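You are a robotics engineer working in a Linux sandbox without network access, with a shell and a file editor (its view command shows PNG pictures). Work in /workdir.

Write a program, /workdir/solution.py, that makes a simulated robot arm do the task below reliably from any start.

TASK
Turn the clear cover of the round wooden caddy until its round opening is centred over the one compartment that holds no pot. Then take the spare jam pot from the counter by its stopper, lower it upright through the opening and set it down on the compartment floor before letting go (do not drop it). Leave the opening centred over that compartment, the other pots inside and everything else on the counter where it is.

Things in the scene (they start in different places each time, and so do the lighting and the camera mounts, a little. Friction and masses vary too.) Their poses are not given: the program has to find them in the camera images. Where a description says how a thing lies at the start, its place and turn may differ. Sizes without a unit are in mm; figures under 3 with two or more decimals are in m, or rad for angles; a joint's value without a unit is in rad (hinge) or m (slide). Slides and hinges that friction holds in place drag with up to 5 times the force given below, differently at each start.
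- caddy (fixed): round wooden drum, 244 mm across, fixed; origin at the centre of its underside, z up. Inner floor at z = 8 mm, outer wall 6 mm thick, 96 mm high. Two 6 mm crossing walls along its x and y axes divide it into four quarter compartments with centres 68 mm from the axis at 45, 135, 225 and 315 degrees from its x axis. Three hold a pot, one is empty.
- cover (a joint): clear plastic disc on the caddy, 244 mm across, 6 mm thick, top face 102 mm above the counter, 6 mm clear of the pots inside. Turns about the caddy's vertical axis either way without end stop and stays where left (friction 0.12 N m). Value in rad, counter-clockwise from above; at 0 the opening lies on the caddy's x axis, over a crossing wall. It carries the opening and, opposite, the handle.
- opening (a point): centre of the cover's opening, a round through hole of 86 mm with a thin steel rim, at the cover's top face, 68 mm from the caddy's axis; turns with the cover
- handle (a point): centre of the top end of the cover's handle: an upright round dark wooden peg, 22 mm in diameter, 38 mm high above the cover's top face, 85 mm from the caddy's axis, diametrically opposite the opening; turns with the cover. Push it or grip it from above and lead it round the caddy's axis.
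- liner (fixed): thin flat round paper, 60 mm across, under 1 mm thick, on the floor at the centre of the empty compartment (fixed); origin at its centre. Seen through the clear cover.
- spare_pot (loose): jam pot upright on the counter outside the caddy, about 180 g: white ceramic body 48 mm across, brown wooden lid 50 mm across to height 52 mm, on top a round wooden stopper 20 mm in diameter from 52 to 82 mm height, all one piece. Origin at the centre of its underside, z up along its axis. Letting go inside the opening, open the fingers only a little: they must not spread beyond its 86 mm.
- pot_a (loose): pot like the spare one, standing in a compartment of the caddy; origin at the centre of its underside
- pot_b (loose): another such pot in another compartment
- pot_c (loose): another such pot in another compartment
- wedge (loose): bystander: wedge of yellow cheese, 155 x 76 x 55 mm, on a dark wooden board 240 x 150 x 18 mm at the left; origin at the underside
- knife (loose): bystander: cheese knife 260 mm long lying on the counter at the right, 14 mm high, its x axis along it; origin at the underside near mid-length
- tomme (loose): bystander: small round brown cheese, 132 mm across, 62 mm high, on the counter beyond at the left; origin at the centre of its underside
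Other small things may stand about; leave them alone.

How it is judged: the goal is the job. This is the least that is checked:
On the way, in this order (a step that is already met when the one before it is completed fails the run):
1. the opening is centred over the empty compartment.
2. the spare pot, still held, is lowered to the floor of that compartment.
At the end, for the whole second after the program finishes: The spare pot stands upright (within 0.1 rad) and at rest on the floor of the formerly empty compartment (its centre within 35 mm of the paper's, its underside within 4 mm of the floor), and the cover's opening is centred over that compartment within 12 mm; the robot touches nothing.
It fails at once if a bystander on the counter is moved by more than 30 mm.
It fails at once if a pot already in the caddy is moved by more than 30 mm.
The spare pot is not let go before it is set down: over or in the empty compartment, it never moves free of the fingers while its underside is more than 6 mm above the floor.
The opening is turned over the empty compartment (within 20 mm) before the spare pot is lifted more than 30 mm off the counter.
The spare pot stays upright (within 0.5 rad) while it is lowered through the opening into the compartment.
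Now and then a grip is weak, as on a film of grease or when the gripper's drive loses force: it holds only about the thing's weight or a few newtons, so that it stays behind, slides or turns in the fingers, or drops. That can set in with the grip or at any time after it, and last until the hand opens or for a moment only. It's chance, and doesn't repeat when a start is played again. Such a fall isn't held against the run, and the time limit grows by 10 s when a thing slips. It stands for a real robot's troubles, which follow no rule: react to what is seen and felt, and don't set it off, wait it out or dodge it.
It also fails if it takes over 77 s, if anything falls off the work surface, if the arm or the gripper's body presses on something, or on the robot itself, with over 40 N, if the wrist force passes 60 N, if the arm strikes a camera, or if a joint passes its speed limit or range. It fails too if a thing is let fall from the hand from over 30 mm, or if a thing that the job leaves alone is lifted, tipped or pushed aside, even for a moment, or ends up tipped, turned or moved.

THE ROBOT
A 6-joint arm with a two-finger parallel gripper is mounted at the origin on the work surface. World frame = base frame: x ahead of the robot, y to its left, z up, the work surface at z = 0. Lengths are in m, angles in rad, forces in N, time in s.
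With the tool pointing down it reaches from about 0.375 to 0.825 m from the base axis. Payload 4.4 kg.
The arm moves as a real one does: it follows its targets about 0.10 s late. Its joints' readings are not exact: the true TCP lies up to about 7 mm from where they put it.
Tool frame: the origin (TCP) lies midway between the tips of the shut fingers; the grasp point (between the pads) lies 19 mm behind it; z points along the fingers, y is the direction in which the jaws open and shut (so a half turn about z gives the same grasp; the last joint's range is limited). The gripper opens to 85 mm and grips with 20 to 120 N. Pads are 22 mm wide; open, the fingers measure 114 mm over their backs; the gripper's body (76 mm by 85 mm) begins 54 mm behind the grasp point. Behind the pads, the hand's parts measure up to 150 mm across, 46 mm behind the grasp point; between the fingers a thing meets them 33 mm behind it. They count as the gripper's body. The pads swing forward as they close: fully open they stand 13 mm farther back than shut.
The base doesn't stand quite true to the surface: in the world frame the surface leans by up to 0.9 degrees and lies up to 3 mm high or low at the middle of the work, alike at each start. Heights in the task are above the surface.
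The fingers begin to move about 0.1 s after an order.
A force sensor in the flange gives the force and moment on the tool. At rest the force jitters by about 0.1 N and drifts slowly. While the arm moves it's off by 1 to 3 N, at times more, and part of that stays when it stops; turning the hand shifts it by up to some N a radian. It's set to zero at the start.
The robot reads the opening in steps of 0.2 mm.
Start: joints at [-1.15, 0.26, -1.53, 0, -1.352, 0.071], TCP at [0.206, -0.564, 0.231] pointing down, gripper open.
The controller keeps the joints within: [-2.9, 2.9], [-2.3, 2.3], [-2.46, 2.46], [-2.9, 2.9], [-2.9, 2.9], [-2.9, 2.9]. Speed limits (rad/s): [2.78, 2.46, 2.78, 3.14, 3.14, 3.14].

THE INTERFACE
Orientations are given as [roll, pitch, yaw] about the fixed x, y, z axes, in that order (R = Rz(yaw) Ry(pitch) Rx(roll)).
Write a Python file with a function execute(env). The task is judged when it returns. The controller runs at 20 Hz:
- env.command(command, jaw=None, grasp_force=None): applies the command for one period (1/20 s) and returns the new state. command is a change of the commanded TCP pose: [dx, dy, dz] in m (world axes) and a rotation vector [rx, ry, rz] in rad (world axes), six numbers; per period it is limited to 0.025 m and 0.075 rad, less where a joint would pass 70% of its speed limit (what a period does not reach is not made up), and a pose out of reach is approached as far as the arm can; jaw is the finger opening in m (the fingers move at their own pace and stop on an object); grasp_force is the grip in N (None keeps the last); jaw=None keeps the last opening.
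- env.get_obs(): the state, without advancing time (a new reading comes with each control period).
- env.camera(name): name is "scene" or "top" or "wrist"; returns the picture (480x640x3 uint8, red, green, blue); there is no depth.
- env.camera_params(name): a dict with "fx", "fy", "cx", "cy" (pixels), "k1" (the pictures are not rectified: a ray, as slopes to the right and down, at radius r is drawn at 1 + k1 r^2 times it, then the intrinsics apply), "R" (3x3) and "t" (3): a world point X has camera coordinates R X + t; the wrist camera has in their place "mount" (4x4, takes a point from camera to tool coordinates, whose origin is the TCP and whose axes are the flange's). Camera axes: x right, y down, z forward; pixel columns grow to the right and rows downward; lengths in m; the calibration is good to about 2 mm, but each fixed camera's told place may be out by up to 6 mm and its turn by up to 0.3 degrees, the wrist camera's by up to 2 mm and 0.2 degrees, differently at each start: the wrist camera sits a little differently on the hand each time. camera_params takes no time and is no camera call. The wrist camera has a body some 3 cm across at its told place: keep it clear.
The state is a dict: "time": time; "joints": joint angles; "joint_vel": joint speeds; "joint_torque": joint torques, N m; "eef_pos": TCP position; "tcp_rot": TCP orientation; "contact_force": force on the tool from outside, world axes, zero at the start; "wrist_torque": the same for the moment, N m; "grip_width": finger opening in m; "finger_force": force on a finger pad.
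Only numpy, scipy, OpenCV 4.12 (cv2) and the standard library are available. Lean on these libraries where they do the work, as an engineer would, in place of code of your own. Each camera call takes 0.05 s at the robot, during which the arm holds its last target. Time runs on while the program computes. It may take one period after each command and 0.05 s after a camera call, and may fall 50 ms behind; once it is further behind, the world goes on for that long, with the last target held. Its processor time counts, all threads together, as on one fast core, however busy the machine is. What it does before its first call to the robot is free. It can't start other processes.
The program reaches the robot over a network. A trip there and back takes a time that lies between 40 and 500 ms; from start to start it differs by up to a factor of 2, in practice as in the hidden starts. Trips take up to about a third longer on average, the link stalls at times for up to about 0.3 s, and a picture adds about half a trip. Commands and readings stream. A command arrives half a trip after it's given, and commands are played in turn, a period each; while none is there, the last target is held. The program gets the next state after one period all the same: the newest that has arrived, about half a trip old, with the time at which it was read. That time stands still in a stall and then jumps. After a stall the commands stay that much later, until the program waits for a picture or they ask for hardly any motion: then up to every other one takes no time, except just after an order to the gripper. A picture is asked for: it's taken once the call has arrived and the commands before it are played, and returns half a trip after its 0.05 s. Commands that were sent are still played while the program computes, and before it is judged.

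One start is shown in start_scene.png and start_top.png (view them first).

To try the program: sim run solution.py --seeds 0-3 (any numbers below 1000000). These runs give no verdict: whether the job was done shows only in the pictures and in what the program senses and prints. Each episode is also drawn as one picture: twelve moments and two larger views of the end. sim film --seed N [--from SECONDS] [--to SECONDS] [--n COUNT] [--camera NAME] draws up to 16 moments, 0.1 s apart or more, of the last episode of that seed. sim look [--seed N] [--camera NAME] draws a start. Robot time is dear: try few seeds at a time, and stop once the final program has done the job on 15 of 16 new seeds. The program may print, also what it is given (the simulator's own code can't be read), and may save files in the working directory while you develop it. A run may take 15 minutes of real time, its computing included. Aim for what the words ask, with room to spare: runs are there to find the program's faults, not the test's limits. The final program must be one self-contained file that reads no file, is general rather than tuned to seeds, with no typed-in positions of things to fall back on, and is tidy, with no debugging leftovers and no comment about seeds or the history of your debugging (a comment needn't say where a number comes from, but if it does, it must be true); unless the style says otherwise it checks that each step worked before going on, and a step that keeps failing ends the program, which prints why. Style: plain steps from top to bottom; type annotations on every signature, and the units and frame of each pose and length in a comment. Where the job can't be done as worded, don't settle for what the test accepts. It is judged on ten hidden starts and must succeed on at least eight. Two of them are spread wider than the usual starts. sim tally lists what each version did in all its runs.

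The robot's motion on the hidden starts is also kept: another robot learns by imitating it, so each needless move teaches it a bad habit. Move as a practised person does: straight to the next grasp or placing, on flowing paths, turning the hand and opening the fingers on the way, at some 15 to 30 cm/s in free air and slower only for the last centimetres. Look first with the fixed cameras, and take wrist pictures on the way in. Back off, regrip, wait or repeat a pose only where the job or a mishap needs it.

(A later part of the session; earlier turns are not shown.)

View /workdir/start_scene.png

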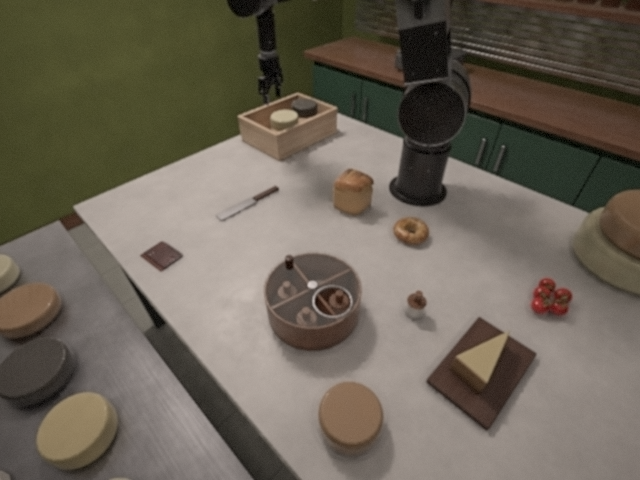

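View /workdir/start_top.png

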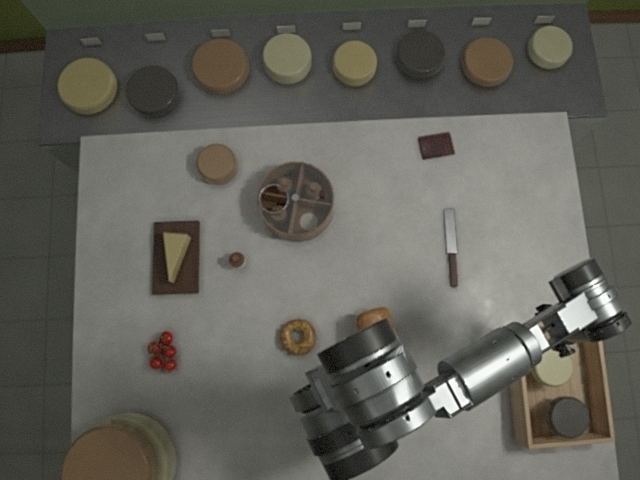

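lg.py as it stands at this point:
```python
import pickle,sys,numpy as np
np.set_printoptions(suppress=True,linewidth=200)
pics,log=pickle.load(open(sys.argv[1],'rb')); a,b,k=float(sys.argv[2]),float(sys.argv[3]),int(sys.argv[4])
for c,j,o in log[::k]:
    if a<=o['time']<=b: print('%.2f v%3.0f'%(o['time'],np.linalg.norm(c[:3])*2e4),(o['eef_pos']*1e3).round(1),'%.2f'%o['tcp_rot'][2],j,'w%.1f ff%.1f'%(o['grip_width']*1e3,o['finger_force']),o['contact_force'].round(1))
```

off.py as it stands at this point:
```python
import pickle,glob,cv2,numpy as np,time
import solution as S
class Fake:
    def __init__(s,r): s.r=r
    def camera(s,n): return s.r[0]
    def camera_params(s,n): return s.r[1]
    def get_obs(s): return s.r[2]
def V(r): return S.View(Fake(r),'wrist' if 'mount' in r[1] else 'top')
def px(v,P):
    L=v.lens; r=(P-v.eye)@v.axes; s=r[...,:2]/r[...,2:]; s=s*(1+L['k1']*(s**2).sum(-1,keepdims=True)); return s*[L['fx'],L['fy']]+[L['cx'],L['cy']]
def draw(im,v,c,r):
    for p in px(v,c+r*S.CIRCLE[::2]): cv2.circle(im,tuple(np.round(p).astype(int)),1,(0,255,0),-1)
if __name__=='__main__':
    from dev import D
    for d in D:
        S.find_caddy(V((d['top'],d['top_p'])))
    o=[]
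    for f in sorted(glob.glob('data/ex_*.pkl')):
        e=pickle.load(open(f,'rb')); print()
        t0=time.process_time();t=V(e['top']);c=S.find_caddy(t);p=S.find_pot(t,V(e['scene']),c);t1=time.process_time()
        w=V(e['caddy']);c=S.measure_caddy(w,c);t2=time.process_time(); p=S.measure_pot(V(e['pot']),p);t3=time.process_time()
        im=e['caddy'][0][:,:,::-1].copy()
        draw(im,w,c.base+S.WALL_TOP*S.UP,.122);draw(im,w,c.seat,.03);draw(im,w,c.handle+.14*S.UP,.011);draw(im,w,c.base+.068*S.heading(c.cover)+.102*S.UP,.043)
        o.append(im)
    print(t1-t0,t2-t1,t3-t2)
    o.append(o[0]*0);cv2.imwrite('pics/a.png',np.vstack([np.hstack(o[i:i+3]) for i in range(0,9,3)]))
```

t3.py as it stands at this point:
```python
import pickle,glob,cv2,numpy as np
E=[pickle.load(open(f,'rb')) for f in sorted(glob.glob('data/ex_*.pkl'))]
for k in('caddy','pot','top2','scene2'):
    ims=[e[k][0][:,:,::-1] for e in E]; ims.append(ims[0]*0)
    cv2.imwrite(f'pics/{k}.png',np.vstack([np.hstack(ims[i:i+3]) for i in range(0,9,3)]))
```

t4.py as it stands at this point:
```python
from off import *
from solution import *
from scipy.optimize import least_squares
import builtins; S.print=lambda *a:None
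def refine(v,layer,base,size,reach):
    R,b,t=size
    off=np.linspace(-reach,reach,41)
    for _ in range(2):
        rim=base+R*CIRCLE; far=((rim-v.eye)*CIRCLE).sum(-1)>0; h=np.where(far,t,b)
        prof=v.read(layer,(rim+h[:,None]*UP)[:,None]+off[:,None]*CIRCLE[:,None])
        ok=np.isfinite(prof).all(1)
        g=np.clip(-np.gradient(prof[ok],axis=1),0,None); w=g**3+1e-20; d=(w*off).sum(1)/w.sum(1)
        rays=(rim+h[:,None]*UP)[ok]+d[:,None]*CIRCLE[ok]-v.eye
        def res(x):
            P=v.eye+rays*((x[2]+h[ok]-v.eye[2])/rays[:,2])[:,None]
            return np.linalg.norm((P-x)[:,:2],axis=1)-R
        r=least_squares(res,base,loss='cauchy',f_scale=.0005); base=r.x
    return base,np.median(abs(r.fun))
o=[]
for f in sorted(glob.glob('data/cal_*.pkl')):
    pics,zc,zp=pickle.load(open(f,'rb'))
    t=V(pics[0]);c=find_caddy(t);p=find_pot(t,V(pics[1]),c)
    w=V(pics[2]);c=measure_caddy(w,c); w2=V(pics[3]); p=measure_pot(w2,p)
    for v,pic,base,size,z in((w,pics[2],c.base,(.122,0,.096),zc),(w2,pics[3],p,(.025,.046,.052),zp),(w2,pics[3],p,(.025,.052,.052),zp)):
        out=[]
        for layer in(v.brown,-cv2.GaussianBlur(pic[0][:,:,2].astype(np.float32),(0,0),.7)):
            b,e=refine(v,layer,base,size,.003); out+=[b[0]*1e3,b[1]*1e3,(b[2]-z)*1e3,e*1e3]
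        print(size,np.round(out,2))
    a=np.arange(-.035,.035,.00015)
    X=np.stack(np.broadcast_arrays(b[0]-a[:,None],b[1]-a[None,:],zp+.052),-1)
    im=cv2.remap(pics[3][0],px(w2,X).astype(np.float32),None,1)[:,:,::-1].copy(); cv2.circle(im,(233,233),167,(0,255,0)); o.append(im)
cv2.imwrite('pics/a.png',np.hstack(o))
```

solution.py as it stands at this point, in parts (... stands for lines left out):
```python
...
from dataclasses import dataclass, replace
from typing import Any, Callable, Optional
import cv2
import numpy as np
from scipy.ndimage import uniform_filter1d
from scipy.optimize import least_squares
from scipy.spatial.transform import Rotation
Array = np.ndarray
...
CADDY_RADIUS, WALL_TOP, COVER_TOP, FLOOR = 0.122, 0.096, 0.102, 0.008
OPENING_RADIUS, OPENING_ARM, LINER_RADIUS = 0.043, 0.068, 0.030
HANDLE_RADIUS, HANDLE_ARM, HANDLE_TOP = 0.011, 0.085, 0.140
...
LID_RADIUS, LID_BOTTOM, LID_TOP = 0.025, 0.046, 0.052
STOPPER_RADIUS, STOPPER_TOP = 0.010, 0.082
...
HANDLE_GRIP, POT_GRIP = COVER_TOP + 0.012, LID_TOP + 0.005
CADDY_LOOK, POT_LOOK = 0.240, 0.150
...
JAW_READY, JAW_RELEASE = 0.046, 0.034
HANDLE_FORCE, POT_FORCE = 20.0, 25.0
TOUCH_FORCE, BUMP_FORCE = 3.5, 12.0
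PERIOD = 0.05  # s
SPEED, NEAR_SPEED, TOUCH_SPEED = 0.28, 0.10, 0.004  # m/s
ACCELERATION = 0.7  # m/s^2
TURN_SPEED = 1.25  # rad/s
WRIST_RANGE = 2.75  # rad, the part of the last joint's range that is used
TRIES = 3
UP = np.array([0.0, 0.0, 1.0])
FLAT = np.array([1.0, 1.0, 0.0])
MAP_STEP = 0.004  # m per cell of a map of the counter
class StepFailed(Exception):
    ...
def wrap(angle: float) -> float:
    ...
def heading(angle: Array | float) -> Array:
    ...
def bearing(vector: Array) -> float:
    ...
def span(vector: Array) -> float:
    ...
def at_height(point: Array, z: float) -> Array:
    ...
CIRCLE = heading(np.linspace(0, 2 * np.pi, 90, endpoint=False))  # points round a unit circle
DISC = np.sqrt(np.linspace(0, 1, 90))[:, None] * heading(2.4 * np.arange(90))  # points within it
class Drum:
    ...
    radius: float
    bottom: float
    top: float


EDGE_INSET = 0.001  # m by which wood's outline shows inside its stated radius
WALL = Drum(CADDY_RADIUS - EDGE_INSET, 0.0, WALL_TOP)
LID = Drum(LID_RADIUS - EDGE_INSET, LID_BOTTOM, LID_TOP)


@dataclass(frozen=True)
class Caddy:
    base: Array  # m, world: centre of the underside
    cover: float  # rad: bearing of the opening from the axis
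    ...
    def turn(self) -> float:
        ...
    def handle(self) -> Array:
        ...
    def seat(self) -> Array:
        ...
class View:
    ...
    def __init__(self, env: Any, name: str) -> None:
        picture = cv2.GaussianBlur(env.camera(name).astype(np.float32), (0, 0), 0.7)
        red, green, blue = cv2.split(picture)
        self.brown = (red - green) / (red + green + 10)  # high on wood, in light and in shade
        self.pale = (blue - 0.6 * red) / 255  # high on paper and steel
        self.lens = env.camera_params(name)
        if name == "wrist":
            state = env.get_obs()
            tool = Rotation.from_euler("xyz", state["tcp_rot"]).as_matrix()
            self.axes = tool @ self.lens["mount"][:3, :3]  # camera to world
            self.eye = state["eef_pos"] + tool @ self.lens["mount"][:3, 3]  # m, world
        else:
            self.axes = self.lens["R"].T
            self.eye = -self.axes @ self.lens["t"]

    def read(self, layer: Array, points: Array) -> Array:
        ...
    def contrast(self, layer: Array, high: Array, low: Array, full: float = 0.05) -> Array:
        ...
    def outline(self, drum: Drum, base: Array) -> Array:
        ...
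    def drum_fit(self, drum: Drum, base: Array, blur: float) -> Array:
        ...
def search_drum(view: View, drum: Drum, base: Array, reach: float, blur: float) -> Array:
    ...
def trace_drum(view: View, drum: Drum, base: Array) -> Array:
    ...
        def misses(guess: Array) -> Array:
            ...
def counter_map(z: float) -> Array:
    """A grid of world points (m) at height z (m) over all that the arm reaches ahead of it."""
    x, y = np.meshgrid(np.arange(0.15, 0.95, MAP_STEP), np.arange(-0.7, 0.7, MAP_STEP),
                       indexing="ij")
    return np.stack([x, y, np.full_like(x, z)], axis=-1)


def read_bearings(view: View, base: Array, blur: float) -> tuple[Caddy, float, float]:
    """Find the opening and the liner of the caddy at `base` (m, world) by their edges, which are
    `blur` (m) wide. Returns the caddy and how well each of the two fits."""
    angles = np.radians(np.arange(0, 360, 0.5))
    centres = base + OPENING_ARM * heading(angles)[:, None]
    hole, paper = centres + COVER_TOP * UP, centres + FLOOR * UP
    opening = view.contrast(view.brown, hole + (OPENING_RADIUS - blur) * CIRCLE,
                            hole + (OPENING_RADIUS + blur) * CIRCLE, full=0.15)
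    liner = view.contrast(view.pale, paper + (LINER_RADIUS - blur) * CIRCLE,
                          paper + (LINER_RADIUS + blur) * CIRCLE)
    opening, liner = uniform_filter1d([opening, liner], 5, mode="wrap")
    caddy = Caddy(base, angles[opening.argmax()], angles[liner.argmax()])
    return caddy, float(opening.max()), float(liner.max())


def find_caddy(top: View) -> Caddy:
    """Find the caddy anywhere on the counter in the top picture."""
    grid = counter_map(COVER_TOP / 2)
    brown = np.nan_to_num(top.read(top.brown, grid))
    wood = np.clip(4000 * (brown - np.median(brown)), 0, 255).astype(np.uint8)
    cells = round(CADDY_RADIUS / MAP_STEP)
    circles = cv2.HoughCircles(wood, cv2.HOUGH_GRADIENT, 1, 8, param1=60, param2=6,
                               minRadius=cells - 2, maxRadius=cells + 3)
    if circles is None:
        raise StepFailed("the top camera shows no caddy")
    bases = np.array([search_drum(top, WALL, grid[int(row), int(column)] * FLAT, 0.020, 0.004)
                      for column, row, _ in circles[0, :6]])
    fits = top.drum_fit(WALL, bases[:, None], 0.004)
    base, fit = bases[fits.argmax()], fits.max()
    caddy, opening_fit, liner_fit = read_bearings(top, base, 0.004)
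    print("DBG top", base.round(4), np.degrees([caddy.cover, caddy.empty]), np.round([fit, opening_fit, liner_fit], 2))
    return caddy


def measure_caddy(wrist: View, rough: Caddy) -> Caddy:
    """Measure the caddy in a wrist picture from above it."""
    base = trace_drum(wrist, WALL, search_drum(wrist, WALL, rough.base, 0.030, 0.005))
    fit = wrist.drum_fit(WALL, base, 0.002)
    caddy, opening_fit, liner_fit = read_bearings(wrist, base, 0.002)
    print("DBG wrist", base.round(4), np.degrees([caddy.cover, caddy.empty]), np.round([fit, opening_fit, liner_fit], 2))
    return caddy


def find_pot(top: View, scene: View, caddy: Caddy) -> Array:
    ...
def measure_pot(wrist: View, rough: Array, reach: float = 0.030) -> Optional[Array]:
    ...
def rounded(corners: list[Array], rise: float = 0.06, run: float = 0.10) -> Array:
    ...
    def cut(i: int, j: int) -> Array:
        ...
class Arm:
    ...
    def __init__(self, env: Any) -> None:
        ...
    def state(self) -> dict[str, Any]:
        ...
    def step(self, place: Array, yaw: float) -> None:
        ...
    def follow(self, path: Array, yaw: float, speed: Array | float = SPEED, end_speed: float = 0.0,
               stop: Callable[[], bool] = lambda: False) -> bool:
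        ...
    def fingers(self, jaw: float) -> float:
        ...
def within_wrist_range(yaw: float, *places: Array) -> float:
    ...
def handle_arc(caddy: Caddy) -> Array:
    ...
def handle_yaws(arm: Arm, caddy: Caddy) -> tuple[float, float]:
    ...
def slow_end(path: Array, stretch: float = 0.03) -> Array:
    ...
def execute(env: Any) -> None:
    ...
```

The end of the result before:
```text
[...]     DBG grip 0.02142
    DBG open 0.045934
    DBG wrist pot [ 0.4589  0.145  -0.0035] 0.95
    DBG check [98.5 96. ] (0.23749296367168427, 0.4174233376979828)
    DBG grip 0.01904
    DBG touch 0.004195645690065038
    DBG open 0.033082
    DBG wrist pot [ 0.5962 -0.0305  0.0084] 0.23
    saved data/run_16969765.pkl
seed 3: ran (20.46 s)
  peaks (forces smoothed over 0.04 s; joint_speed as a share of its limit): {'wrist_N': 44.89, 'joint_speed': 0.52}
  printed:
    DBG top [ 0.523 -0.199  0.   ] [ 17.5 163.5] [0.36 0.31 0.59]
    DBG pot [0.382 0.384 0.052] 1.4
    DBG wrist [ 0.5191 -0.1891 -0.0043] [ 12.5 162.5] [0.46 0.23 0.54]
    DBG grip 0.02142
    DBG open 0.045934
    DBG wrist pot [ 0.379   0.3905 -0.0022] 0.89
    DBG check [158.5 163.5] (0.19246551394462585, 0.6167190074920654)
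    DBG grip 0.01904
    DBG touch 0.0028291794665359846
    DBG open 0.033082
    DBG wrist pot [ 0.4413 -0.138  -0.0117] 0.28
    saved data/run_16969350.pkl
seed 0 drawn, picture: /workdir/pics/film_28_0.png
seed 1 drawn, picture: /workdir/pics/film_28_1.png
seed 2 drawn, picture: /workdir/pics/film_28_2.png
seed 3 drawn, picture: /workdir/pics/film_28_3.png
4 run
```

```bash
cd /workdir; cat > wp.py <<'E'
import pickle,sys,numpy as np,cv2
rows=[]
for f in sys.argv[1:]:
    pics,_=pickle.load(open('data/run_%s.pkl'%f,'rb'))
    ims=[p[0][:,:,::-1] for p in pics if 'mount' in p[1]]
    while len(ims)%4: ims.append(ims[0]*0)
    rows+=[np.hstack(ims[i:i+4]) for i in range(0,len(ims),4)]
cv2.imwrite('pics/a.png',cv2.resize(np.vstack(rows),None,fx=.75,fy=.75,interpolation=cv2.INTER_AREA))
E
python3 wp.py 16962410 16974747 16969765 16969350; python3 lg.py data/run_16974747.pkl 3 21 3
```

View /workdir/pics/a.png

```text
3.01 v 81 [ 643.5 -151.8  241.5] -0.96 0.046 w45.9 ff0.0 [0.3 2.3 0.5]
3.16 v 36 [ 661.  -135.8  239.8] -0.95 0.046 w45.9 ff0.0 [ 2.5  1.1 -0.3]
3.50 v 24 [ 670.5 -130.4  241.8] -0.95 0.046 w45.9 ff0.0 [ 1.1  2.  -0.4]
3.65 v122 [ 670.4 -130.4  241.6] -0.95 0.046 w45.9 ff0.0 [ 1.2  1.9 -0.3]
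3.79 v227 [ 672.1 -130.6  236. ] -0.95 0.046 w45.9 ff0.0 [1.3 2.  0.9]
3.94 v223 [ 682.5 -134.4  215.7] -0.94 0.046 w45.9 ff0.0 [ 0.5  1.3 -0.6]
4.10 v124 [ 687.7 -141.   174.9] -0.93 0.046 w45.9 ff0.0 [ 1.2  1.8 -0.4]
4.25 v100 [ 686.4 -142.7  140.9] -0.92 0.046 w45.9 ff0.0 [ 1.3  0.8 -1. ]
4.40 v 63 [ 685.8 -143.   126.6] -0.92 0.046 w45.9 ff0.0 [1.2 1.8 0.5]
4.55 v  2 [ 687.6 -143.8  119.1] -0.92 0.046 w45.9 ff0.0 [2.4 2.4 0.7]
4.69 v  0 [ 686.2 -143.9  111.6] -0.92 0.0 w45.9 ff0.0 [ 1.7  1.4 -0.5]
4.85 v  0 [ 685.7 -144.   109.5] -0.92 0.0 w31.4 ff0.0 [2.2 2.1 0.7]
4.99 v  0 [ 685.7 -144.   109.5] -0.92 0.0 w21.2 ff24.4 [-2.   0.2  8.6]
5.15 v 23 [ 685.7 -144.   109.5] -0.92 0.0 w21.2 ff24.4 [-2.   0.6  8.6]
5.30 v100 [ 685.7 -144.   109.5] -0.91 0.0 w21.2 ff24.4 [-2.2  1.   8.6]
5.45 v106 [ 688.8 -142.3  109.3] -0.81 0.0 w21.2 ff24.9 [-12.3  14.3  12.9]
5.60 v106 [ 699.1 -131.4  108.9] -0.64 0.0 w21.2 ff26.7 [-16.1  14.8  32.1]
5.74 v106 [ 707.7 -118.3  108.5] -0.46 0.0 w21.2 ff27.9 [-22.   12.5  45.1]
5.90 v106 [ 713.8 -103.   108.5] -0.26 0.0 w21.2 ff26.8 [-19.    8.3  36.5]
6.04 v106 [716.7 -88.6 108.5] -0.08 0.0 w21.2 ff26.2 [-11.9   4.2  32.4]
6.20 v106 [717.3 -72.3 108.2] 0.11 0.0 w21.2 ff27.2 [-37.3   1.7  40.5]
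6.35 v106 [714.7 -57.1 108. ] 0.30 0.0 w21.2 ff27.2 [-15.   -0.2  36.3]
6.50 v106 [709.1 -42.3 108.1] 0.49 0.0 w21.2 ff27.1 [-6.7  0.7 33.2]
6.65 v106 [700.9 -28.7 108.3] 0.68 0.0 w21.2 ff27.1 [-3.2  3.2 31.2]
6.80 v106 [690.4 -17.  108.5] 0.86 0.0 w21.2 ff27.4 [-1.1  7.4 28.3]
6.95 v106 [677.8  -7.4 108.6] 1.05 0.0 w21.2 ff27.8 [-0.9 11.6 29.3]
7.10 v 93 [663.6  -0.3 108.8] 1.24 0.0 w21.2 ff28.2 [ 1.  17.4 28.2]
7.25 v 15 [648.5   4.  109.1] 1.42 0.0 w21.2 ff28.1 [ 1.  23.9 23.2]
7.40 v  0 [637.2   5.3 109.5] 1.53 0.046 w21.2 ff25.6 [ 4.4 27.3 -3.4]
7.54 v  0 [635.6   5.3 109.5] 1.55 0.046 w25.9 ff0.0 [-5.7 11.6 -0.1]
7.70 v  0 [635.5   5.2 109.4] 1.55 0.046 w45.9 ff0.0 [-5.1 11.4  0. ]
7.85 v 53 [635.6   6.3 109.5] 1.55 0.046 w45.9 ff0.0 [-5.4 11.7  0.1]
7.99 v158 [635.5   7.7 109.5] 1.55 0.046 w45.9 ff0.0 [-3.7 11.   0.9]
8.15 v254 [629.4   7.7 115.9] 1.55 0.046 w45.9 ff0.0 [-5.  11.2 -1.4]
8.30 v280 [632.3  12.1 147.1] 1.55 0.046 w45.9 ff0.0 [-6.  10.7  0.7]
8.45 v280 [635.3  45.8 174. ] 1.55 0.046 w45.9 ff0.0 [-3.8 11.   0.8]
8.60 v280 [630.4  90.3 176.5] 1.56 0.046 w45.9 ff0.0 [-6.2 13.1 -0.9]
8.74 v273 [623.6 129.3 172.2] 1.56 0.046 w45.9 ff0.0 [-4.9 10.4 -0.7]
8.90 v190 [618.3 172.4 165.8] 1.56 0.046 w45.9 ff0.0 [-6.1 10.  -1.5]
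9.05 v 80 [614.7 209.6 160.2] 1.56 0.046 w45.9 ff0.0 [-4.  11.8 -0.1]
9.19 v 11 [613.8 232.1 155.4] 1.56 0.046 w45.9 ff0.0 [-5.  12.1  1.2]
9.72 v 53 [614.  239.5 150.4] 1.55 0.046 w45.9 ff0.0 [-5.  11.1  0.4]
9.88 v157 [615.6 240.3 150.5] 1.55 0.046 w45.9 ff0.0 [-6.1 11.1  0. ]
10.03 v198 [620.  242.  143.1] 1.56 0.046 w45.9 ff0.0 [-4.5 11.4  1.7]
10.18 v112 [616.5 236.3 111.6] 1.55 0.046 w45.9 ff0.0 [-5.  12.2  1.6]
10.33 v100 [612.8 232.2  81.2] 1.55 0.046 w45.9 ff0.0 [-4.6 10.7 -1. ]
10.47 v 46 [613.5 232.   65.7] 1.55 0.046 w45.9 ff0.0 [-4.4 11.6 -0.1]
10.62 v  0 [614.4 231.9  55.3] 1.55 0.0 w45.9 ff0.0 [-4.1 10.7 -1.2]
10.78 v  0 [613.4 231.2  50.6] 1.55 0.0 w45.9 ff0.0 [-5.2 11.  -0.1]
10.93 v  0 [613.6 231.1  50.7] 1.55 0.0 w24.0 ff0.2 [-4.8 11.   0.2]
11.08 v  0 [613.6 231.1  50.7] 1.55 0.0 w19.0 ff24.8 [-5.2 11.5  4.2]
11.23 v 53 [613.6 231.1  50.7] 1.55 0.0 w19.5 ff12.9 [-5.1 11.1 -0. ]
11.38 v157 [613.6 231.1  50.8] 1.55 0.0 w19.8 ff7.5 [-4.6 11.3 -0.5]
11.53 v257 [608.7 228.9  59.5] 1.55 0.0 w19.8 ff5.5 [-5.2 10.1 -2.1]
11.68 v280 [608.5 228.7  91. ] 1.55 0.0 w10.2 ff0.0 [-6.6 10.  -1.4]
11.83 v279 [611.4 230.1 136.4] 1.55 0.0 w0.0 ff0.0 [-4.9 10.7  2. ]
11.98 v280 [612.5 228.4 178.1] 1.56 0.0 w0.0 ff0.0 [-5.1 10.7 -0.3]
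12.13 v280 [615.7 206.1 209.9] 1.56 0.0 w0.0 ff0.0 [-5.8 12.5 -1.3]
12.28 v280 [622.8 166.1 228.8] 1.56 0.0 w0.0 ff0.0 [-5.2 11.7  0.5]
12.43 v280 [623.7 124.9 230.8] 1.55 0.0 w0.0 ff0.0 [-5.6 11.1  1.6]
12.57 v280 [623.6  82.1 228.7] 1.55 0.0 w0.0 ff0.0 [-5.2 12.3  0.7]
12.73 v280 [625.4  37.6 228.3] 1.55 0.0 w0.0 ff0.0 [-5.5 11.   1.5]
12.88 v280 [626.5  -4.5 228.3] 1.55 0.0 w0.0 ff0.0 [-4.3 11.5 -0.1]
13.03 v279 [626.1 -44.2 228.2] 1.55 0.0 w0.0 ff0.0 [-6.5 12.4  0.6]
13.18 v211 [628.7 -88.2 227.1] 1.55 0.0 w0.0 ff0.0 [-5.1 12.7  0.8]
13.33 v106 [ 629.7 -125.7  216.9] 1.55 0.0 w0.0 ff0.0 [-4.3 10.9  0.4]
13.48 v 14 [ 633.7 -144.6  197.2] 1.55 0.0 w0.0 ff0.0 [-5.9 10.1  0. ]
13.83 v 24 [ 632.3 -145.3  178.9] 1.55 0.0 w0.0 ff0.0 [-4.6 11.7 -0.6]
13.98 v119 [ 633.2 -145.4  178.9] 1.55 0.0 w0.0 ff0.0 [-5.1 12.   0.5]
14.13 v150 [ 635.5 -145.8  174.5] 1.55 0.0 w0.0 ff0.0 [-5.2 11.4  0.8]
14.28 v150 [ 634.9 -145.7  155.1] 1.55 0.0 w0.0 ff0.0 [-6.5 10.9  0.9]
14.43 v150 [ 632.4 -144.6  127.8] 1.55 0.0 w0.0 ff0.0 [-4.7 11.6 -0.7]
14.58 v111 [ 631.8 -144.3  101.1] 1.55 0.0 w0.0 ff0.0 [-5.5 12.4 -0.1]
14.73 v 44 [ 632.1 -144.3   81.3] 1.55 0.0 w0.0 ff0.0 [-5.7 11.2  0.3]
14.88 v 23 [ 631.7 -144.3   69.4] 1.55 0.0 w0.0 ff0.0 [-5.2 11.7  0.2]
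15.03 v  3 [ 633.2 -144.5   66.5] 1.55 0.0 w0.0 ff0.0 [-5.2 10.6  0.2]
15.18 v  4 [ 633.8 -144.6   65.7] 1.55 0.0 w0.0 ff0.0 [-5.6 10.7  0.2]
15.33 v  4 [ 633.6 -144.6   64.8] 1.55 0.0 w0.0 ff0.0 [-5.5 10.9 -0.5]
15.47 v  4 [ 633.3 -144.5   63.6] 1.55 0.0 w0.0 ff0.0 [-5.1 10.7  0.3]
15.63 v  4 [ 633.1 -144.5   62.5] 1.55 0.0 w0.0 ff0.0 [-5.6 10.8 -0.5]
15.78 v  4 [ 633.1 -144.5   62. ] 1.55 0.0 w0.0 ff0.0 [-5.6 11.4 -0.6]
15.93 v  4 [ 633.1 -144.5   61.4] 1.55 0.0 w0.0 ff0.0 [-6.2 11.5 -0.1]
16.08 v  4 [ 633.1 -144.5   60.8] 1.55 0.0 w0.0 ff0.0 [-6.1 10.8  0.1]
16.23 v  4 [ 633.  -144.5   60.1] 1.55 0.0 w0.0 ff0.0 [-6.  11.1  0.4]
16.38 v  4 [ 633.1 -144.5   59.6] 1.55 0.0 w0.0 ff0.0 [-5.8 10.9  0.6]
16.53 v  4 [ 633.1 -144.5   59. ] 1.55 0.0 w0.0 ff0.0 [-5.8 11.5  0.2]
16.68 v  4 [ 633.  -144.5   58.4] 1.55 0.0 w0.0 ff0.0 [-5.9 11.3  0.8]
16.83 v  4 [ 633.1 -144.5   57.8] 1.55 0.0 w0.0 ff0.0 [-5.9 11.3  0.1]
16.98 v  4 [ 633.1 -144.5   57.1] 1.55 0.0 w0.0 ff0.0 [-6.1 11.   0.7]
17.13 v  4 [ 633.  -144.5   56.6] 1.55 0.0 w0.0 ff0.0 [-6.  11.5  0.7]
17.28 v  4 [ 633.1 -144.5   56. ] 1.55 0.0 w0.0 ff0.0 [-5.4 11.6  0.7]
17.43 v  4 [ 633.1 -144.5   55.4] 1.55 0.0 w0.0 ff0.0 [-5.5 11.5  0.4]
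17.58 v 26 [ 633.1 -144.5   54.8] 1.55 0.0 w0.0 ff0.0 [-5.1 11.6  0.3]
17.73 v  0 [ 633.  -144.5   54.4] 1.55 0.034 w0.0 ff0.0 [-5.4 12.   0.2]
17.88 v  0 [ 633.  -144.5   54.4] 1.55 0.034 w14.5 ff0.0 [-5.3 11.9  0.4]
18.02 v  0 [ 633.  -144.5   54.4] 1.55 0.034 w33.6 ff0.0 [-5.3 12.   0.2]
18.18 v 53 [ 633.  -144.5   54.4] 1.55 0.034 w34.0 ff0.1 [-5.8 11.9  0.4]
18.33 v157 [ 632.3 -144.4   54.5] 1.55 0.034 w34.0 ff0.0 [-4.7 11.7 -0.2]
18.48 v256 [ 626.6 -143.4   62.4] 1.55 0.034 w34.0 ff0.0 [-5.6 11.6 -1. ]
18.63 v247 [ 626.6 -143.5   93. ] 1.55 0.034 w34.0 ff0.0 [-4.7 11.3 -0.9]
18.78 v145 [ 629.9 -144.   137.5] 1.55 0.034 w34.0 ff0.0 [-7.4 12.6  1.2]
18.93 v 41 [ 632.7 -144.4  174. ] 1.55 0.034 w34.0 ff0.0 [-4.9 10.2  1. ]
```

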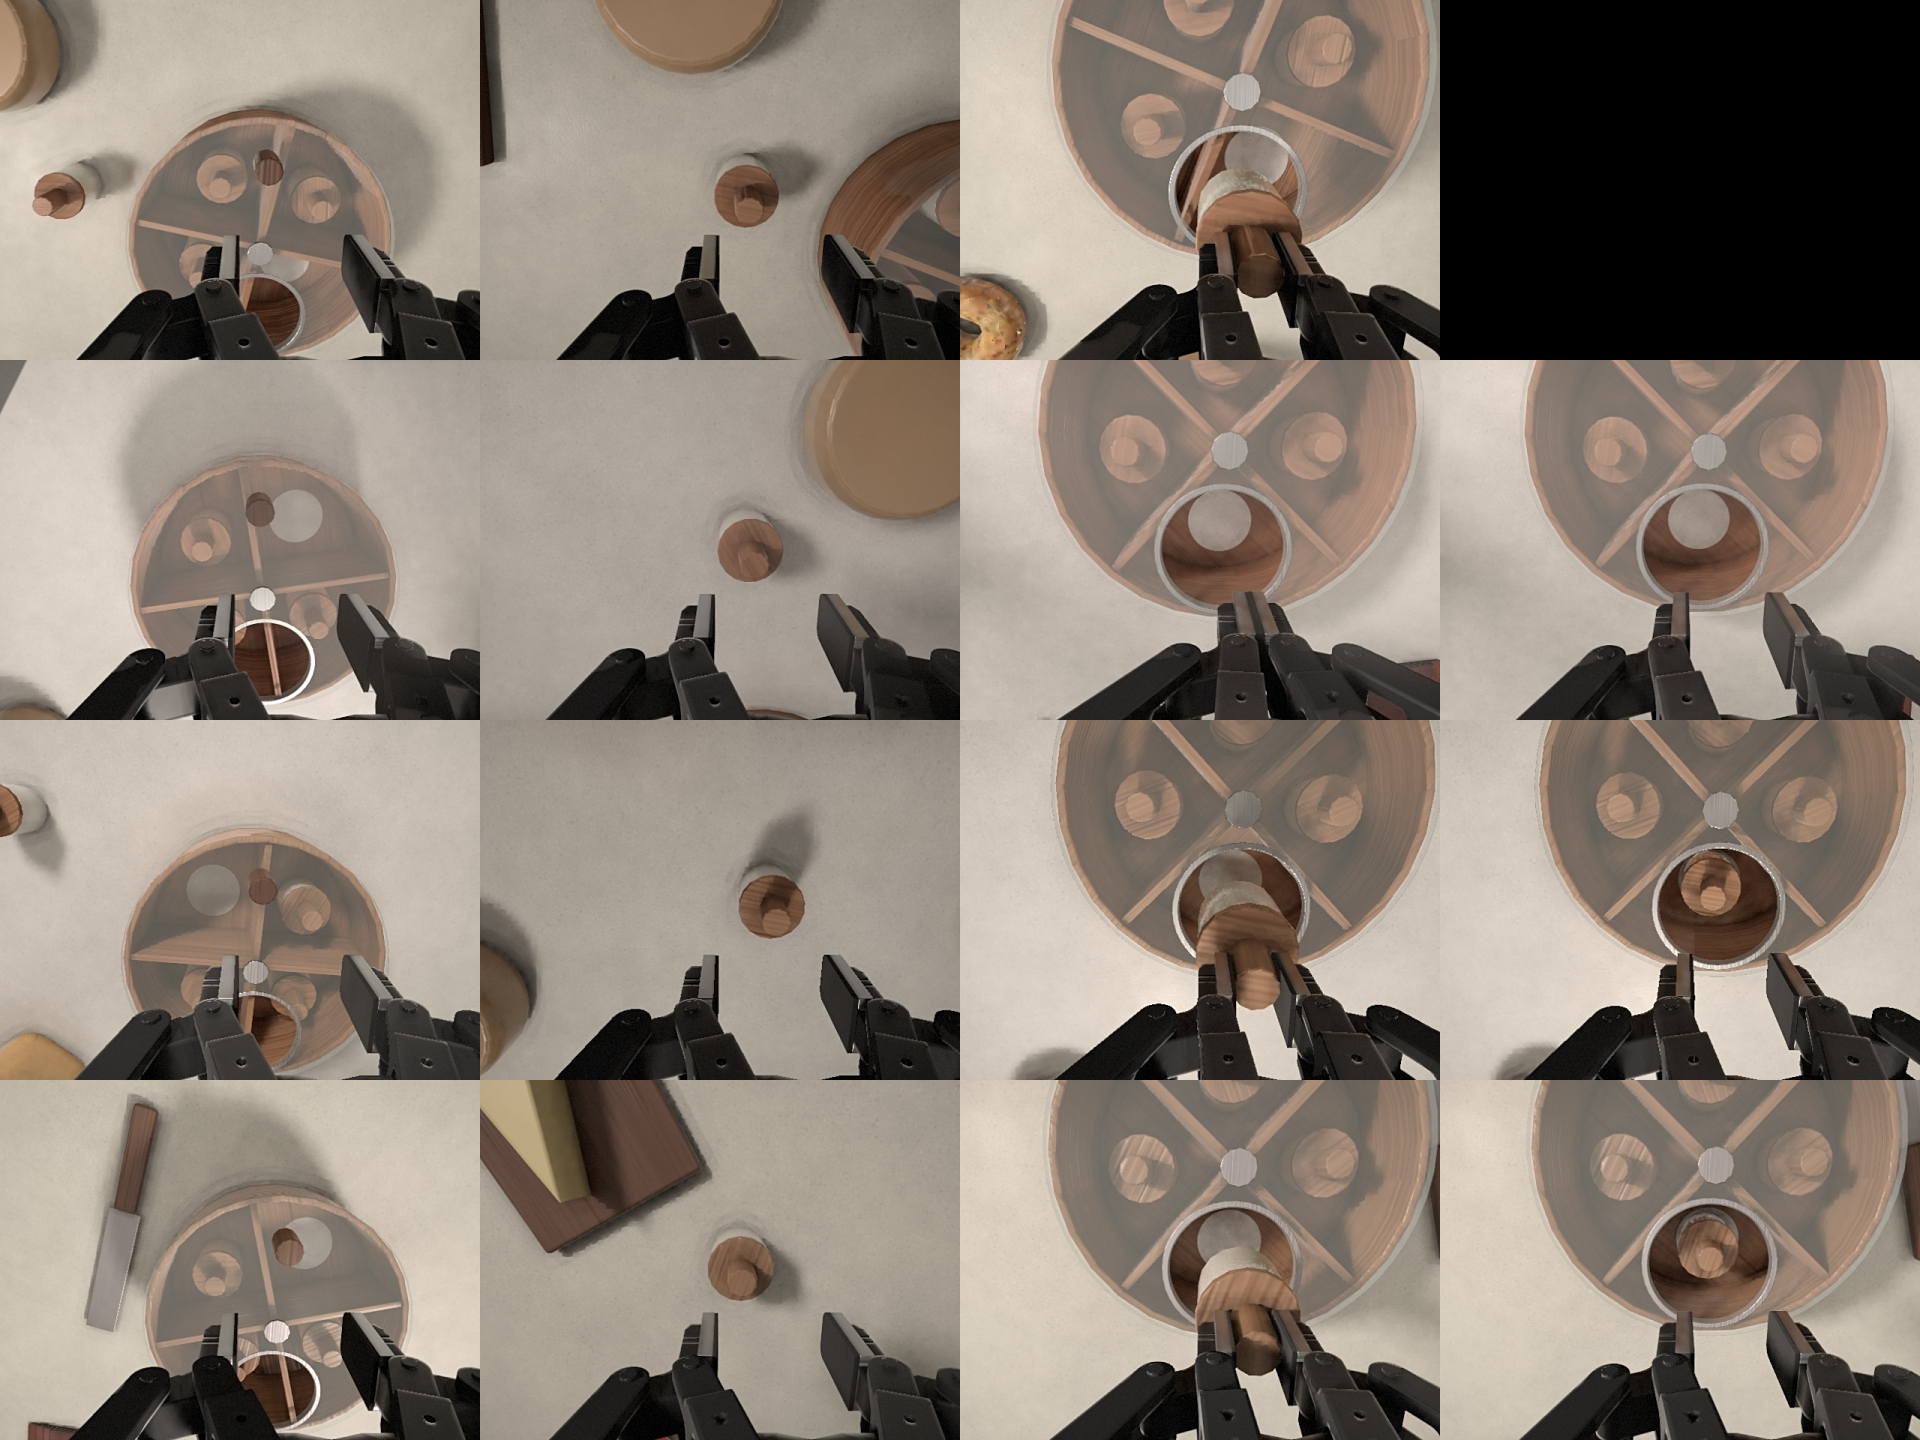

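```bash
cd /workdir; python3 lg.py data/run_16969765.pkl 10 11.8 2; python3 lg.py data/run_16969765.pkl 14.3 16.3 1; echo;  python3 lg.py data/run_16969350.pkl 17 18.4 1
```

```text
10.14 v 24 [475.2 142.5 152.2] -1.46 0.046 w45.9 ff0.0 [-0.  -1.2 -0.8]
10.24 v 84 [475.  143.1 151.9] -1.46 0.046 w45.9 ff0.0 [-0.2 -1.8 -0.2]
10.34 v157 [474.8 144.  150. ] -1.46 0.046 w45.9 ff0.0 [-0.1 -0.7  0.8]
10.44 v204 [472.6 144.8 143.1] -1.46 0.046 w45.9 ff0.0 [ 0.5 -0.9  0.8]
10.54 v164 [468.2 145.3 129.1] -1.46 0.046 w45.9 ff0.0 [ 0.3 -0.4  0.2]
10.64 v110 [462.1 145.1 109.6] -1.46 0.046 w45.9 ff0.0 [ 0.4 -0.4 -1. ]
10.74 v100 [457.  144.3  90.7] -1.46 0.046 w45.9 ff0.0 [ 0.1 -1.1 -0.6]
10.84 v 92 [456.1 144.1  77.2] -1.46 0.046 w45.9 ff0.0 [-1.  -2.1 -0.4]
10.94 v 43 [458.2 144.9  67.7] -1.46 0.046 w45.9 ff0.0 [-0.2 -1.3  0.2]
11.04 v  4 [459.1 145.3  59.4] -1.46 0.046 w45.9 ff0.0 [ 0.  -0.5 -0.1]
11.14 v  0 [457.8 144.7  53.4] -1.46 0.0 w45.9 ff0.0 [-0.7 -0.4 -0.8]
11.24 v  0 [457.4 144.6  52. ] -1.46 0.0 w45.5 ff0.0 [-0.4 -0.9  0.5]
11.34 v  0 [457.5 144.6  52. ] -1.46 0.0 w31.4 ff0.0 [-0.4 -0.8  0.3]
11.44 v  0 [457.6 144.6  52.1] -1.46 0.0 w19.3 ff24.4 [-1.5 -1.3  4.7]
11.54 v  0 [457.7 144.7  52.4] -1.46 0.0 w19.0 ff24.5 [-0.6 -1.3 -1.6]
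11.64 v 24 [458.1 144.9  53. ] -1.46 0.0 w19.0 ff24.5 [-0.6 -0.4 -2.2]
11.74 v 83 [458.5 145.   53.6] -1.46 0.0 w19.0 ff24.5 [-0.2 -0.8 -1.7]
14.32 v150 [579.5 -39.3 123.6] -1.46 0.0 w18.8 ff26.6 [ 0.5 -0.3 -3. ]
14.38 v148 [579.4 -39.5 115.6] -1.46 0.0 w18.8 ff26.6 [ 0.7 -1.6 -2.2]
14.43 v136 [579.7 -39.7 108.2] -1.46 0.0 w18.8 ff26.6 [ 0.2 -1.5 -2.2]
14.47 v111 [580.1 -39.7 101.3] -1.46 0.0 w18.8 ff26.6 [-0.4 -1.5 -1.5]
14.53 v 80 [580.5 -39.7  94.6] -1.46 0.0 w18.8 ff26.6 [-1.5 -0.9 -2.4]
14.57 v 55 [580.7 -39.7  88. ] -1.46 0.0 w18.8 ff26.6 [-0.9  0.2 -1.4]
14.62 v 44 [580.5 -39.8  81.8] -1.46 0.0 w18.8 ff26.6 [-0.1 -0.4 -1.6]
14.68 v 37 [580.  -39.8  76.4] -1.46 0.0 w18.8 ff26.6 [-0.3 -0.6 -2.2]
14.72 v 30 [579.6 -39.8  72. ] -1.46 0.0 w18.8 ff26.6 [-0.2 -0.7 -2. ]
14.78 v 23 [579.5 -39.8  69. ] -1.46 0.0 w18.8 ff26.6 [-1.1  0.1 -1.9]
14.82 v 16 [579.8 -39.8  67.2] -1.46 0.0 w18.8 ff26.6 [-0.9 -1.5 -2.2]
14.88 v  9 [580.4 -39.8  66.2] -1.46 0.0 w18.8 ff26.6 [-0.3 -1.  -1.8]
14.93 v  3 [581.  -39.8  65.8] -1.46 0.0 w18.8 ff26.6 [-0.9 -0.6 -1.9]
14.97 v  4 [581.5 -39.7  65.5] -1.46 0.0 w18.8 ff26.6 [-0.5 -0.8 -1.6]
15.03 v  4 [581.8 -39.7  65.4] -1.46 0.0 w18.8 ff26.6 [-0.9 -0.6 -1.7]
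15.07 v  4 [581.9 -39.7  65.3] -1.46 0.0 w18.8 ff26.6 [-0.8 -0.1 -1.6]
15.12 v  4 [581.9 -39.8  65.2] -1.46 0.0 w18.8 ff26.6 [-1.  -0.2 -1.5]
15.18 v  4 [581.9 -39.8  65. ] -1.46 0.0 w18.8 ff26.6 [-1.3 -0.1 -1.7]
15.22 v  4 [581.8 -39.7  64.7] -1.46 0.0 w18.8 ff26.6 [-0.6 -0.4 -1. ]
15.28 v  4 [582.  -39.8  64.5] -1.46 0.0 w18.8 ff28.2 [ 1.3 -3.4 13.8]
15.32 v 52 [582.2 -39.8  64.3] -1.46 0.0 w18.8 ff29.5 [ 2.6 -5.3 27.6]
15.38 v  0 [582.3 -39.8  64.2] -1.46 0.034 w18.8 ff29.9 [ 2.5 -6.3 31.7]
15.43 v  0 [582.4 -39.8  64.2] -1.46 0.034 w18.8 ff29.9 [ 2.6 -6.6 31.7]
15.47 v  0 [582.4 -39.8  64.2] -1.46 0.034 w18.8 ff29.9 [ 2.4 -6.6 31.8]
15.53 v  0 [582.4 -39.8  64.2] -1.46 0.034 w19.5 ff12.1 [ 2.7 -3.9 18.4]
15.57 v  0 [582.2 -39.7  64.1] -1.46 0.034 w25.9 ff0.0 [-0.1 -0.   1.8]
15.62 v  0 [582.2 -39.7  64. ] -1.46 0.034 w33.1 ff0.0 [-0.2 -0.5  1. ]
15.68 v 11 [582.2 -39.7  64. ] -1.46 0.034 w34.0 ff0.0 [-0.1 -0.5  0.6]
15.72 v 24 [582.2 -39.7  64. ] -1.46 0.034 w34.0 ff0.0 [-0.5 -0.9  0.4]
15.78 v 53 [582.2 -39.7  64. ] -1.46 0.034 w34.0 ff0.0 [-0.3 -0.6  0.2]
15.82 v 83 [582.1 -39.8  64. ] -1.46 0.034 w34.0 ff0.0 [ 0.5 -0.6  0.5]
15.88 v122 [581.  -39.7  64. ] -1.46 0.034 w34.0 ff0.0 [-0.2 -0.3  0.7]
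15.93 v157 [579.4 -39.8  64.1] -1.46 0.034 w34.0 ff0.0 [ 0.2 -0.   0.5]
15.97 v192 [577.5 -39.8  65.1] -1.46 0.034 w34.0 ff0.0 [ 0.7 -1.  -0.4]
16.02 v227 [575.2 -39.8  67.6] -1.46 0.034 w34.0 ff0.2 [ 0.3 -0.8 -1. ]
16.07 v257 [573.1 -39.8  72.4] -1.46 0.034 w34.0 ff0.2 [-0.2 -0.4 -2.1]
16.12 v268 [572.4 -39.8  80.4] -1.46 0.034 w34.0 ff0.2 [-0.6 -0.8 -2.4]
16.18 v256 [572.9 -39.8  91.3] -1.46 0.034 w34.0 ff0.0 [-0.7 -0.7 -1.4]
16.23 v226 [574.  -39.8 104.4] -1.46 0.034 w34.0 ff0.0 [-0.2 -1.4 -1.3]
16.27 v191 [575.2 -39.8 118.7] -1.46 0.034 w34.0 ff0.0 [-0.2 -1.3 -0.4]

17.05 v  4 [ 455.  -168.9   66. ] -0.31 0.0 w19.0 ff24.5 [-1.6  0.8 -2.5]
17.09 v  4 [ 455.2 -169.    65.9] -0.31 0.0 w19.0 ff24.5 [-1.3  0.7 -2.3]
17.15 v  4 [ 455.2 -169.    65.7] -0.31 0.0 w19.0 ff24.5 [-1.2  0.4 -2.4]
17.19 v  4 [ 455.2 -169.    65.6] -0.31 0.0 w19.0 ff24.5 [-1.1  0.8 -2.1]
17.24 v  4 [ 455.2 -169.    65.3] -0.31 0.0 w19.0 ff24.5 [-1.3  0.4 -2.5]
17.29 v  4 [ 455.1 -168.9   64.9] -0.31 0.0 w19.0 ff24.5 [-1.1  0.3 -2.5]
17.34 v  4 [ 454.9 -168.9   64.4] -0.31 0.0 w19.0 ff24.5 [-1.8  0.7 -2.3]
17.39 v  4 [ 454.7 -168.8   63.9] -0.31 0.0 w19.0 ff24.5 [-2.1  0.7 -2.4]
17.45 v  4 [ 454.8 -168.9   63.5] -0.31 0.0 w19.0 ff26.1 [ 0.1 -2.6 14.6]
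17.49 v 37 [ 454.9 -169.1   63.4] -0.31 0.0 w19.0 ff27.4 [-1.7  0.2 28.9]
17.55 v  0 [ 454.9 -169.1   63.3] -0.31 0.034 w19.0 ff27.7 [-1.   2.5 32.5]
17.59 v  0 [ 454.9 -169.2   63.3] -0.31 0.034 w19.0 ff27.7 [-0.8  2.7 32.6]
17.63 v  0 [ 454.9 -169.1   63.3] -0.31 0.034 w19.0 ff27.7 [-0.7  2.4 32.7]
17.70 v  0 [ 454.9 -169.2   63.3] -0.31 0.034 w19.0 ff27.7 [-0.8  2.7 32.5]
17.74 v  0 [ 454.8 -169.2   63.3] -0.31 0.034 w19.5 ff9.0 [ 0.7 -0.3 12. ]
17.79 v  0 [ 454.7 -169.1   63.2] -0.31 0.034 w26.2 ff0.0 [-1.4  0.8 -0.3]
17.84 v  0 [ 454.7 -169.1   63.2] -0.31 0.034 w33.1 ff0.0 [-1.7  0.7 -0.8]
17.90 v 11 [ 454.7 -169.1   63.2] -0.31 0.034 w34.0 ff0.0 [-1.7  0.3 -0.9]
17.94 v 24 [ 454.7 -169.1   63.2] -0.31 0.034 w34.0 ff0.0 [-1.5  0.7 -0.8]
17.99 v 53 [ 454.7 -169.1   63.2] -0.31 0.034 w34.0 ff0.0 [-1.6  0.7 -0.9]
18.04 v 83 [ 454.7 -169.1   63.1] -0.31 0.034 w34.0 ff0.0 [-1.6  0.5 -0.8]
18.09 v122 [ 454.7 -169.1   63.1] -0.31 0.034 w34.0 ff0.0 [-1.4  0.7 -0.7]
18.14 v157 [ 454.6 -169.1   63.1] -0.31 0.034 w34.0 ff0.0 [-0.5 -0.1 -1.1]
18.19 v192 [ 453.2 -168.7   63.4] -0.31 0.034 w34.0 ff0.0 [-0.  -1.5 -1.2]
18.25 v227 [ 450.5 -168.    64.9] -0.31 0.034 w34.0 ff0.0 [-0.8  0.1 -1.6]
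18.29 v257 [ 448.5 -167.4   67.3] -0.31 0.034 w34.0 ff0.0 [-0.6  1.  -1.4]
18.34 v268 [ 446.3 -166.8   72.2] -0.31 0.034 w34.0 ff0.0 [-1.2  1.2 -1.7]
18.39 v257 [ 445.4 -166.5   80. ] -0.31 0.034 w34.0 ff0.0 [-3.  -0.5 -2.1]
```

```bash
cd /workdir; python3 - <<'E'
s=open('solution.py').read()
a=s.index("def read_bearings"); b=s.index("def find_caddy")
s=s[:a]+'''def read_bearings(view: View, base: Array, blur: float,
                  empty_near: Optional[float] = None) -> tuple[Caddy, float, float]:
    """Read the cover's and the empty compartment's bearings for the caddy at `base` (m, world)
    from edges `blur` (m) wide. `empty_near` (rad) names the compartment if it is known."""
    angles = np.radians(np.arange(0, 360, 0.5))
    out, side = heading(angles)[:, None], heading(angles + np.pi / 2)[:, None]

    hole = base + OPENING_ARM * out + COVER_TOP * UP
    opening = view.contrast(view.brown, hole + (OPENING_RADIUS - blur) * CIRCLE,
                            hole + (OPENING_RADIUS + blur) * CIRCLE, full=0.15)
    cover = opening + 0.5 * view.drum_fit(HANDLE, base - HANDLE_ARM * out, blur)

    paper = base + OPENING_ARM * out + FLOOR * UP
    liner = view.contrast(view.pale, paper + (LINER_RADIUS - blur) * CIRCLE,
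                          paper + (LINER_RADIUS + blur) * CIRCLE)
    ridge = base + np.linspace(0.02, 0.11, 30)[:, None] * out + WALL_TOP * UP
    wall = sum(view.contrast(view.light, ridge + way * max(WALL_HALF - blur, 0) * side,
                             ridge + way * (WALL_HALF + blur) * side) for way in (-1, 1))
    eighth = len(angles) // 8
    empty = liner + np.mean([np.roll(wall, k * eighth) for k in (1, 3, 5, 7)], axis=0)
    if empty_near is not None:
        empty[abs(wrap(angles - empty_near)) > 0.2] = 0

    cover, empty = uniform_filter1d([cover, empty], 3, mode="wrap")
    caddy = Caddy(base, angles[cover.argmax()], angles[empty.argmax()])
    return caddy, float(cover.max()), float(empty.max())


'''+s[b:]
s=s.replace("read_bearings(wrist, base, 0.002)","read_bearings(wrist, base, 0.002, rough.empty)")
s=s.replace("LID = Drum","HANDLE = Drum(HANDLE_RADIUS, COVER_TOP, HANDLE_TOP)\nLID = Drum")
s=s.replace("# Pot (m)","WALL_HALF = 0.003  # half a crossing wall's thickness\n# Pot (m)")
s=s.replace("        self.lens = env","        self.light = red / 255\n        self.lens = env")
open('solution.py','w').write(s)
E
cat > t5.py <<'E'
from off import *
from solution import *
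np.set_printoptions(suppress=True)
S.print=lambda *a:None
def cmp(t,w):
    c=find_caddy(t); m=measure_caddy(w,c); 
    print('turn top %.1f wrist %.1f'%(np.degrees(c.turn),np.degrees(m.turn)),np.degrees([c.cover,c.empty,m.cover,m.empty]),np.round(read_bearings(t,c.base,.004)[1:],2),np.round(read_bearings(w,m.base,.002,c.empty)[1:],2)); return c,m
for f in sorted(glob.glob('data/ex_*.pkl')):
    e=pickle.load(open(f,'rb')); cmp(V(e['top']),V(e['caddy']))
for f in sorted(glob.glob('data/cal_*.pkl')):
    e=pickle.load(open(f,'rb'))[0]; cmp(V(e[0]),V(e[2]))
for f in sorted(glob.glob('data/run_*.pkl')):
    e,log=pickle.load(open(f,'rb')); print(f); c,m=cmp(V(e[0]),V(e[2]))
    k=read_bearings(V(e[4]),c.base,.004,c.empty); w=V(e[5]); h=measure_caddy(w,m)
    print('  after: top',np.degrees(k[0].turn),np.round(k[1:],2),'hover',np.degrees(h.turn),((h.base-m.base)*1e3).round(1))
    pot=measure_pot(V(e[3]),at_height(find_pot(V(e[0]),V(e[1]),c),m.base[2]))
    g=[o for _,j,o in log if o['time']>e[4][2]['time'] and o['finger_force']>10][0]
    base=e[5][2]['eef_pos']+pot-g['eef_pos']; sag=np.arange(-10,30)*.001
    fit=w.drum_fit(LID,base-sag[:,None,None]*UP,.001); print('  sag',sag[fit.argmax()],fit.round(2)[::2],((pot-g['eef_pos'])*1e3).round(1))
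    if len(e)>6:
        w=V(e[6]); im=cv2.GaussianBlur(e[6][0].astype(np.float32),(0,0),.7)
        for name,L in(('brown',w.brown),('-pale',-w.pale),('r-b',(im[...,0]-im[...,2])/255)):
            w.brown=L; b=search_drum(w,LID,h.seat,.024,.002); print('  ',name,((b-h.seat)*1e3).round(1),w.drum_fit(LID,b,.002).round(2),((trace_drum(w,LID,b)-h.seat)*1e3).round(1))
E
python3 t5.py
```

```text
turn top 142.0 wrist 142.0 [129. 271. 128. 270.] [0.49 1.67] [0.65 2.58]
turn top -138.5 wrist -137.5 [234.5  96.  234.   96.5] [0.62 1.65] [0.79 1.66]
turn top 148.5 wrist 148.5 [ 16.5 165.   14.5 163. ] [0.58 1.7 ] [0.87 2.5 ]
turn top 33.0 wrist 34.5 [192.  225.  191.  225.5] [0.57 2.1 ] [0.79 2.49]
turn top 43.0 wrist 41.5 [208.5 251.5 209.5 251. ] [0.4  1.48] [0.54 2.62]
turn top 62.0 wrist 60.0 [279.  341.  280.5 340.5] [0.51 1.65] [0.63 2.15]
turn top -150.5 wrist -152.5 [  0.  209.5   0.5 208. ] [0.35 1.49] [0.76 2.52]
turn top 142.5 wrist 142.0 [236.   18.5 235.5  17.5] [0.54 1.89] [0.79 2.18]
turn top -148.5 wrist -148.0 [ 99.5 311.   98.5 310.5] [0.7  1.62] [1.02 2.6 ]
turn top 44.5 wrist 44.5 [262.  306.5 261.5 306. ] [0.39 1.97] [1.  2.4]
turn top -32.0 wrist -33.0 [153.  121.  153.5 120.5] [0.51 2.05] [0.87 2.41]
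turn top -143.0 wrist -143.0 [ 92.5 309.5  92.  309. ] [0.64 1.92] [0.81 2.39]
data/run_16962410.pkl
turn top 33.0 wrist 34.0 [192.  225.  190.5 224.5] [0.57 2.1 ] [0.63 0.91]
  after: top 23.49999999999999 [0.57 1.85] hover 22.999999999999993 [-3.8 -3.4 -5.7]
  sag -0.008 [ 0.29  0.29  0.24  0.26  0.24  0.25  0.21  0.15  0.06  0.04  0.01 -0.02
 -0.07 -0.1  -0.1  -0.1  -0.11 -0.1  -0.04 -0.04] [  0.9   0.7 -56. ]
data/run_16969350.pkl
turn top 148.5 wrist 149.0 [ 16.5 165.   14.5 163.5] [0.58 1.7 ] [0.49 2.22]
  after: top 4.5 [0.47 1.61] hover 3.500000000000011 [-1.5 -1.3 -1.8]
  sag -0.007 [ 0.18  0.26  0.27  0.15  0.16  0.2   0.24  0.26  0.24  0.15  0.06  0.02
 -0.   -0.02 -0.04 -0.08 -0.08 -0.08 -0.09 -0.1 ] [  0.1  -0.1 -57.4]
   brown [ -8.  -23.5   0. ] 0.35 [ -6.  -23.6   2.9]
   -pale [5.  1.5 0. ] 0.46 [ 3.6  1.9 -2.5]
   r-b [1.5 2.  0. ] 0.77 [4.5 1.9 9. ]
data/run_16969765.pkl
turn top -138.5 wrist -138.0 [234.5  96.  233.5  95.5] [0.62 1.65] [0.63 1.49]
  after: top -2.9999999999999916 [0.53 1.58] hover -0.49999999999999434 [-5.9  0.6 -2. ]
  sag 0.006 [0.05 0.04 0.04 0.08 0.19 0.21 0.18 0.22 0.22 0.15 0.12 0.14 0.17 0.16
 0.1  0.08 0.08 0.1  0.11 0.13] [  1.3   0.4 -55.6]
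   brown [17.5  0.   0. ] 0.37 [15.4 -3.3 11.5]
   -pale [ -1.  -13.5   0. ] 0.36 [ -1.6 -14.5   7.6]
   r-b [ 1.  -4.5  0. ] 0.81 [ 2.3 -6.   8.9]
data/run_16974747.pkl
turn top 142.0 wrist 141.0 [129. 271. 129. 270.] [0.49 1.67] [0.66 1.99]
  after: top 5.500000000000014 [0.49 1.66] hover 1.9999999999999774 [-5.7 -2.5 -4.9]
  sag 0.006 [-0.01 -0.01 -0.01 -0.01 -0.01  0.04  0.1   0.13  0.18  0.17  0.14  0.11
  0.1   0.09  0.09  0.09  0.08  0.08  0.07  0.06] [  0.2   0.4 -56.9]
   brown [-25.5 -23.    0. ] 0.34 [-25.5 -27.1 -11.4]
   -pale [ 25.5 -25.5   0. ] 0.38 [ 24.8 -24.9   3.5]
   r-b [24.5  2.5  0. ] 0.33 [22.9  2.4  5.9]
```

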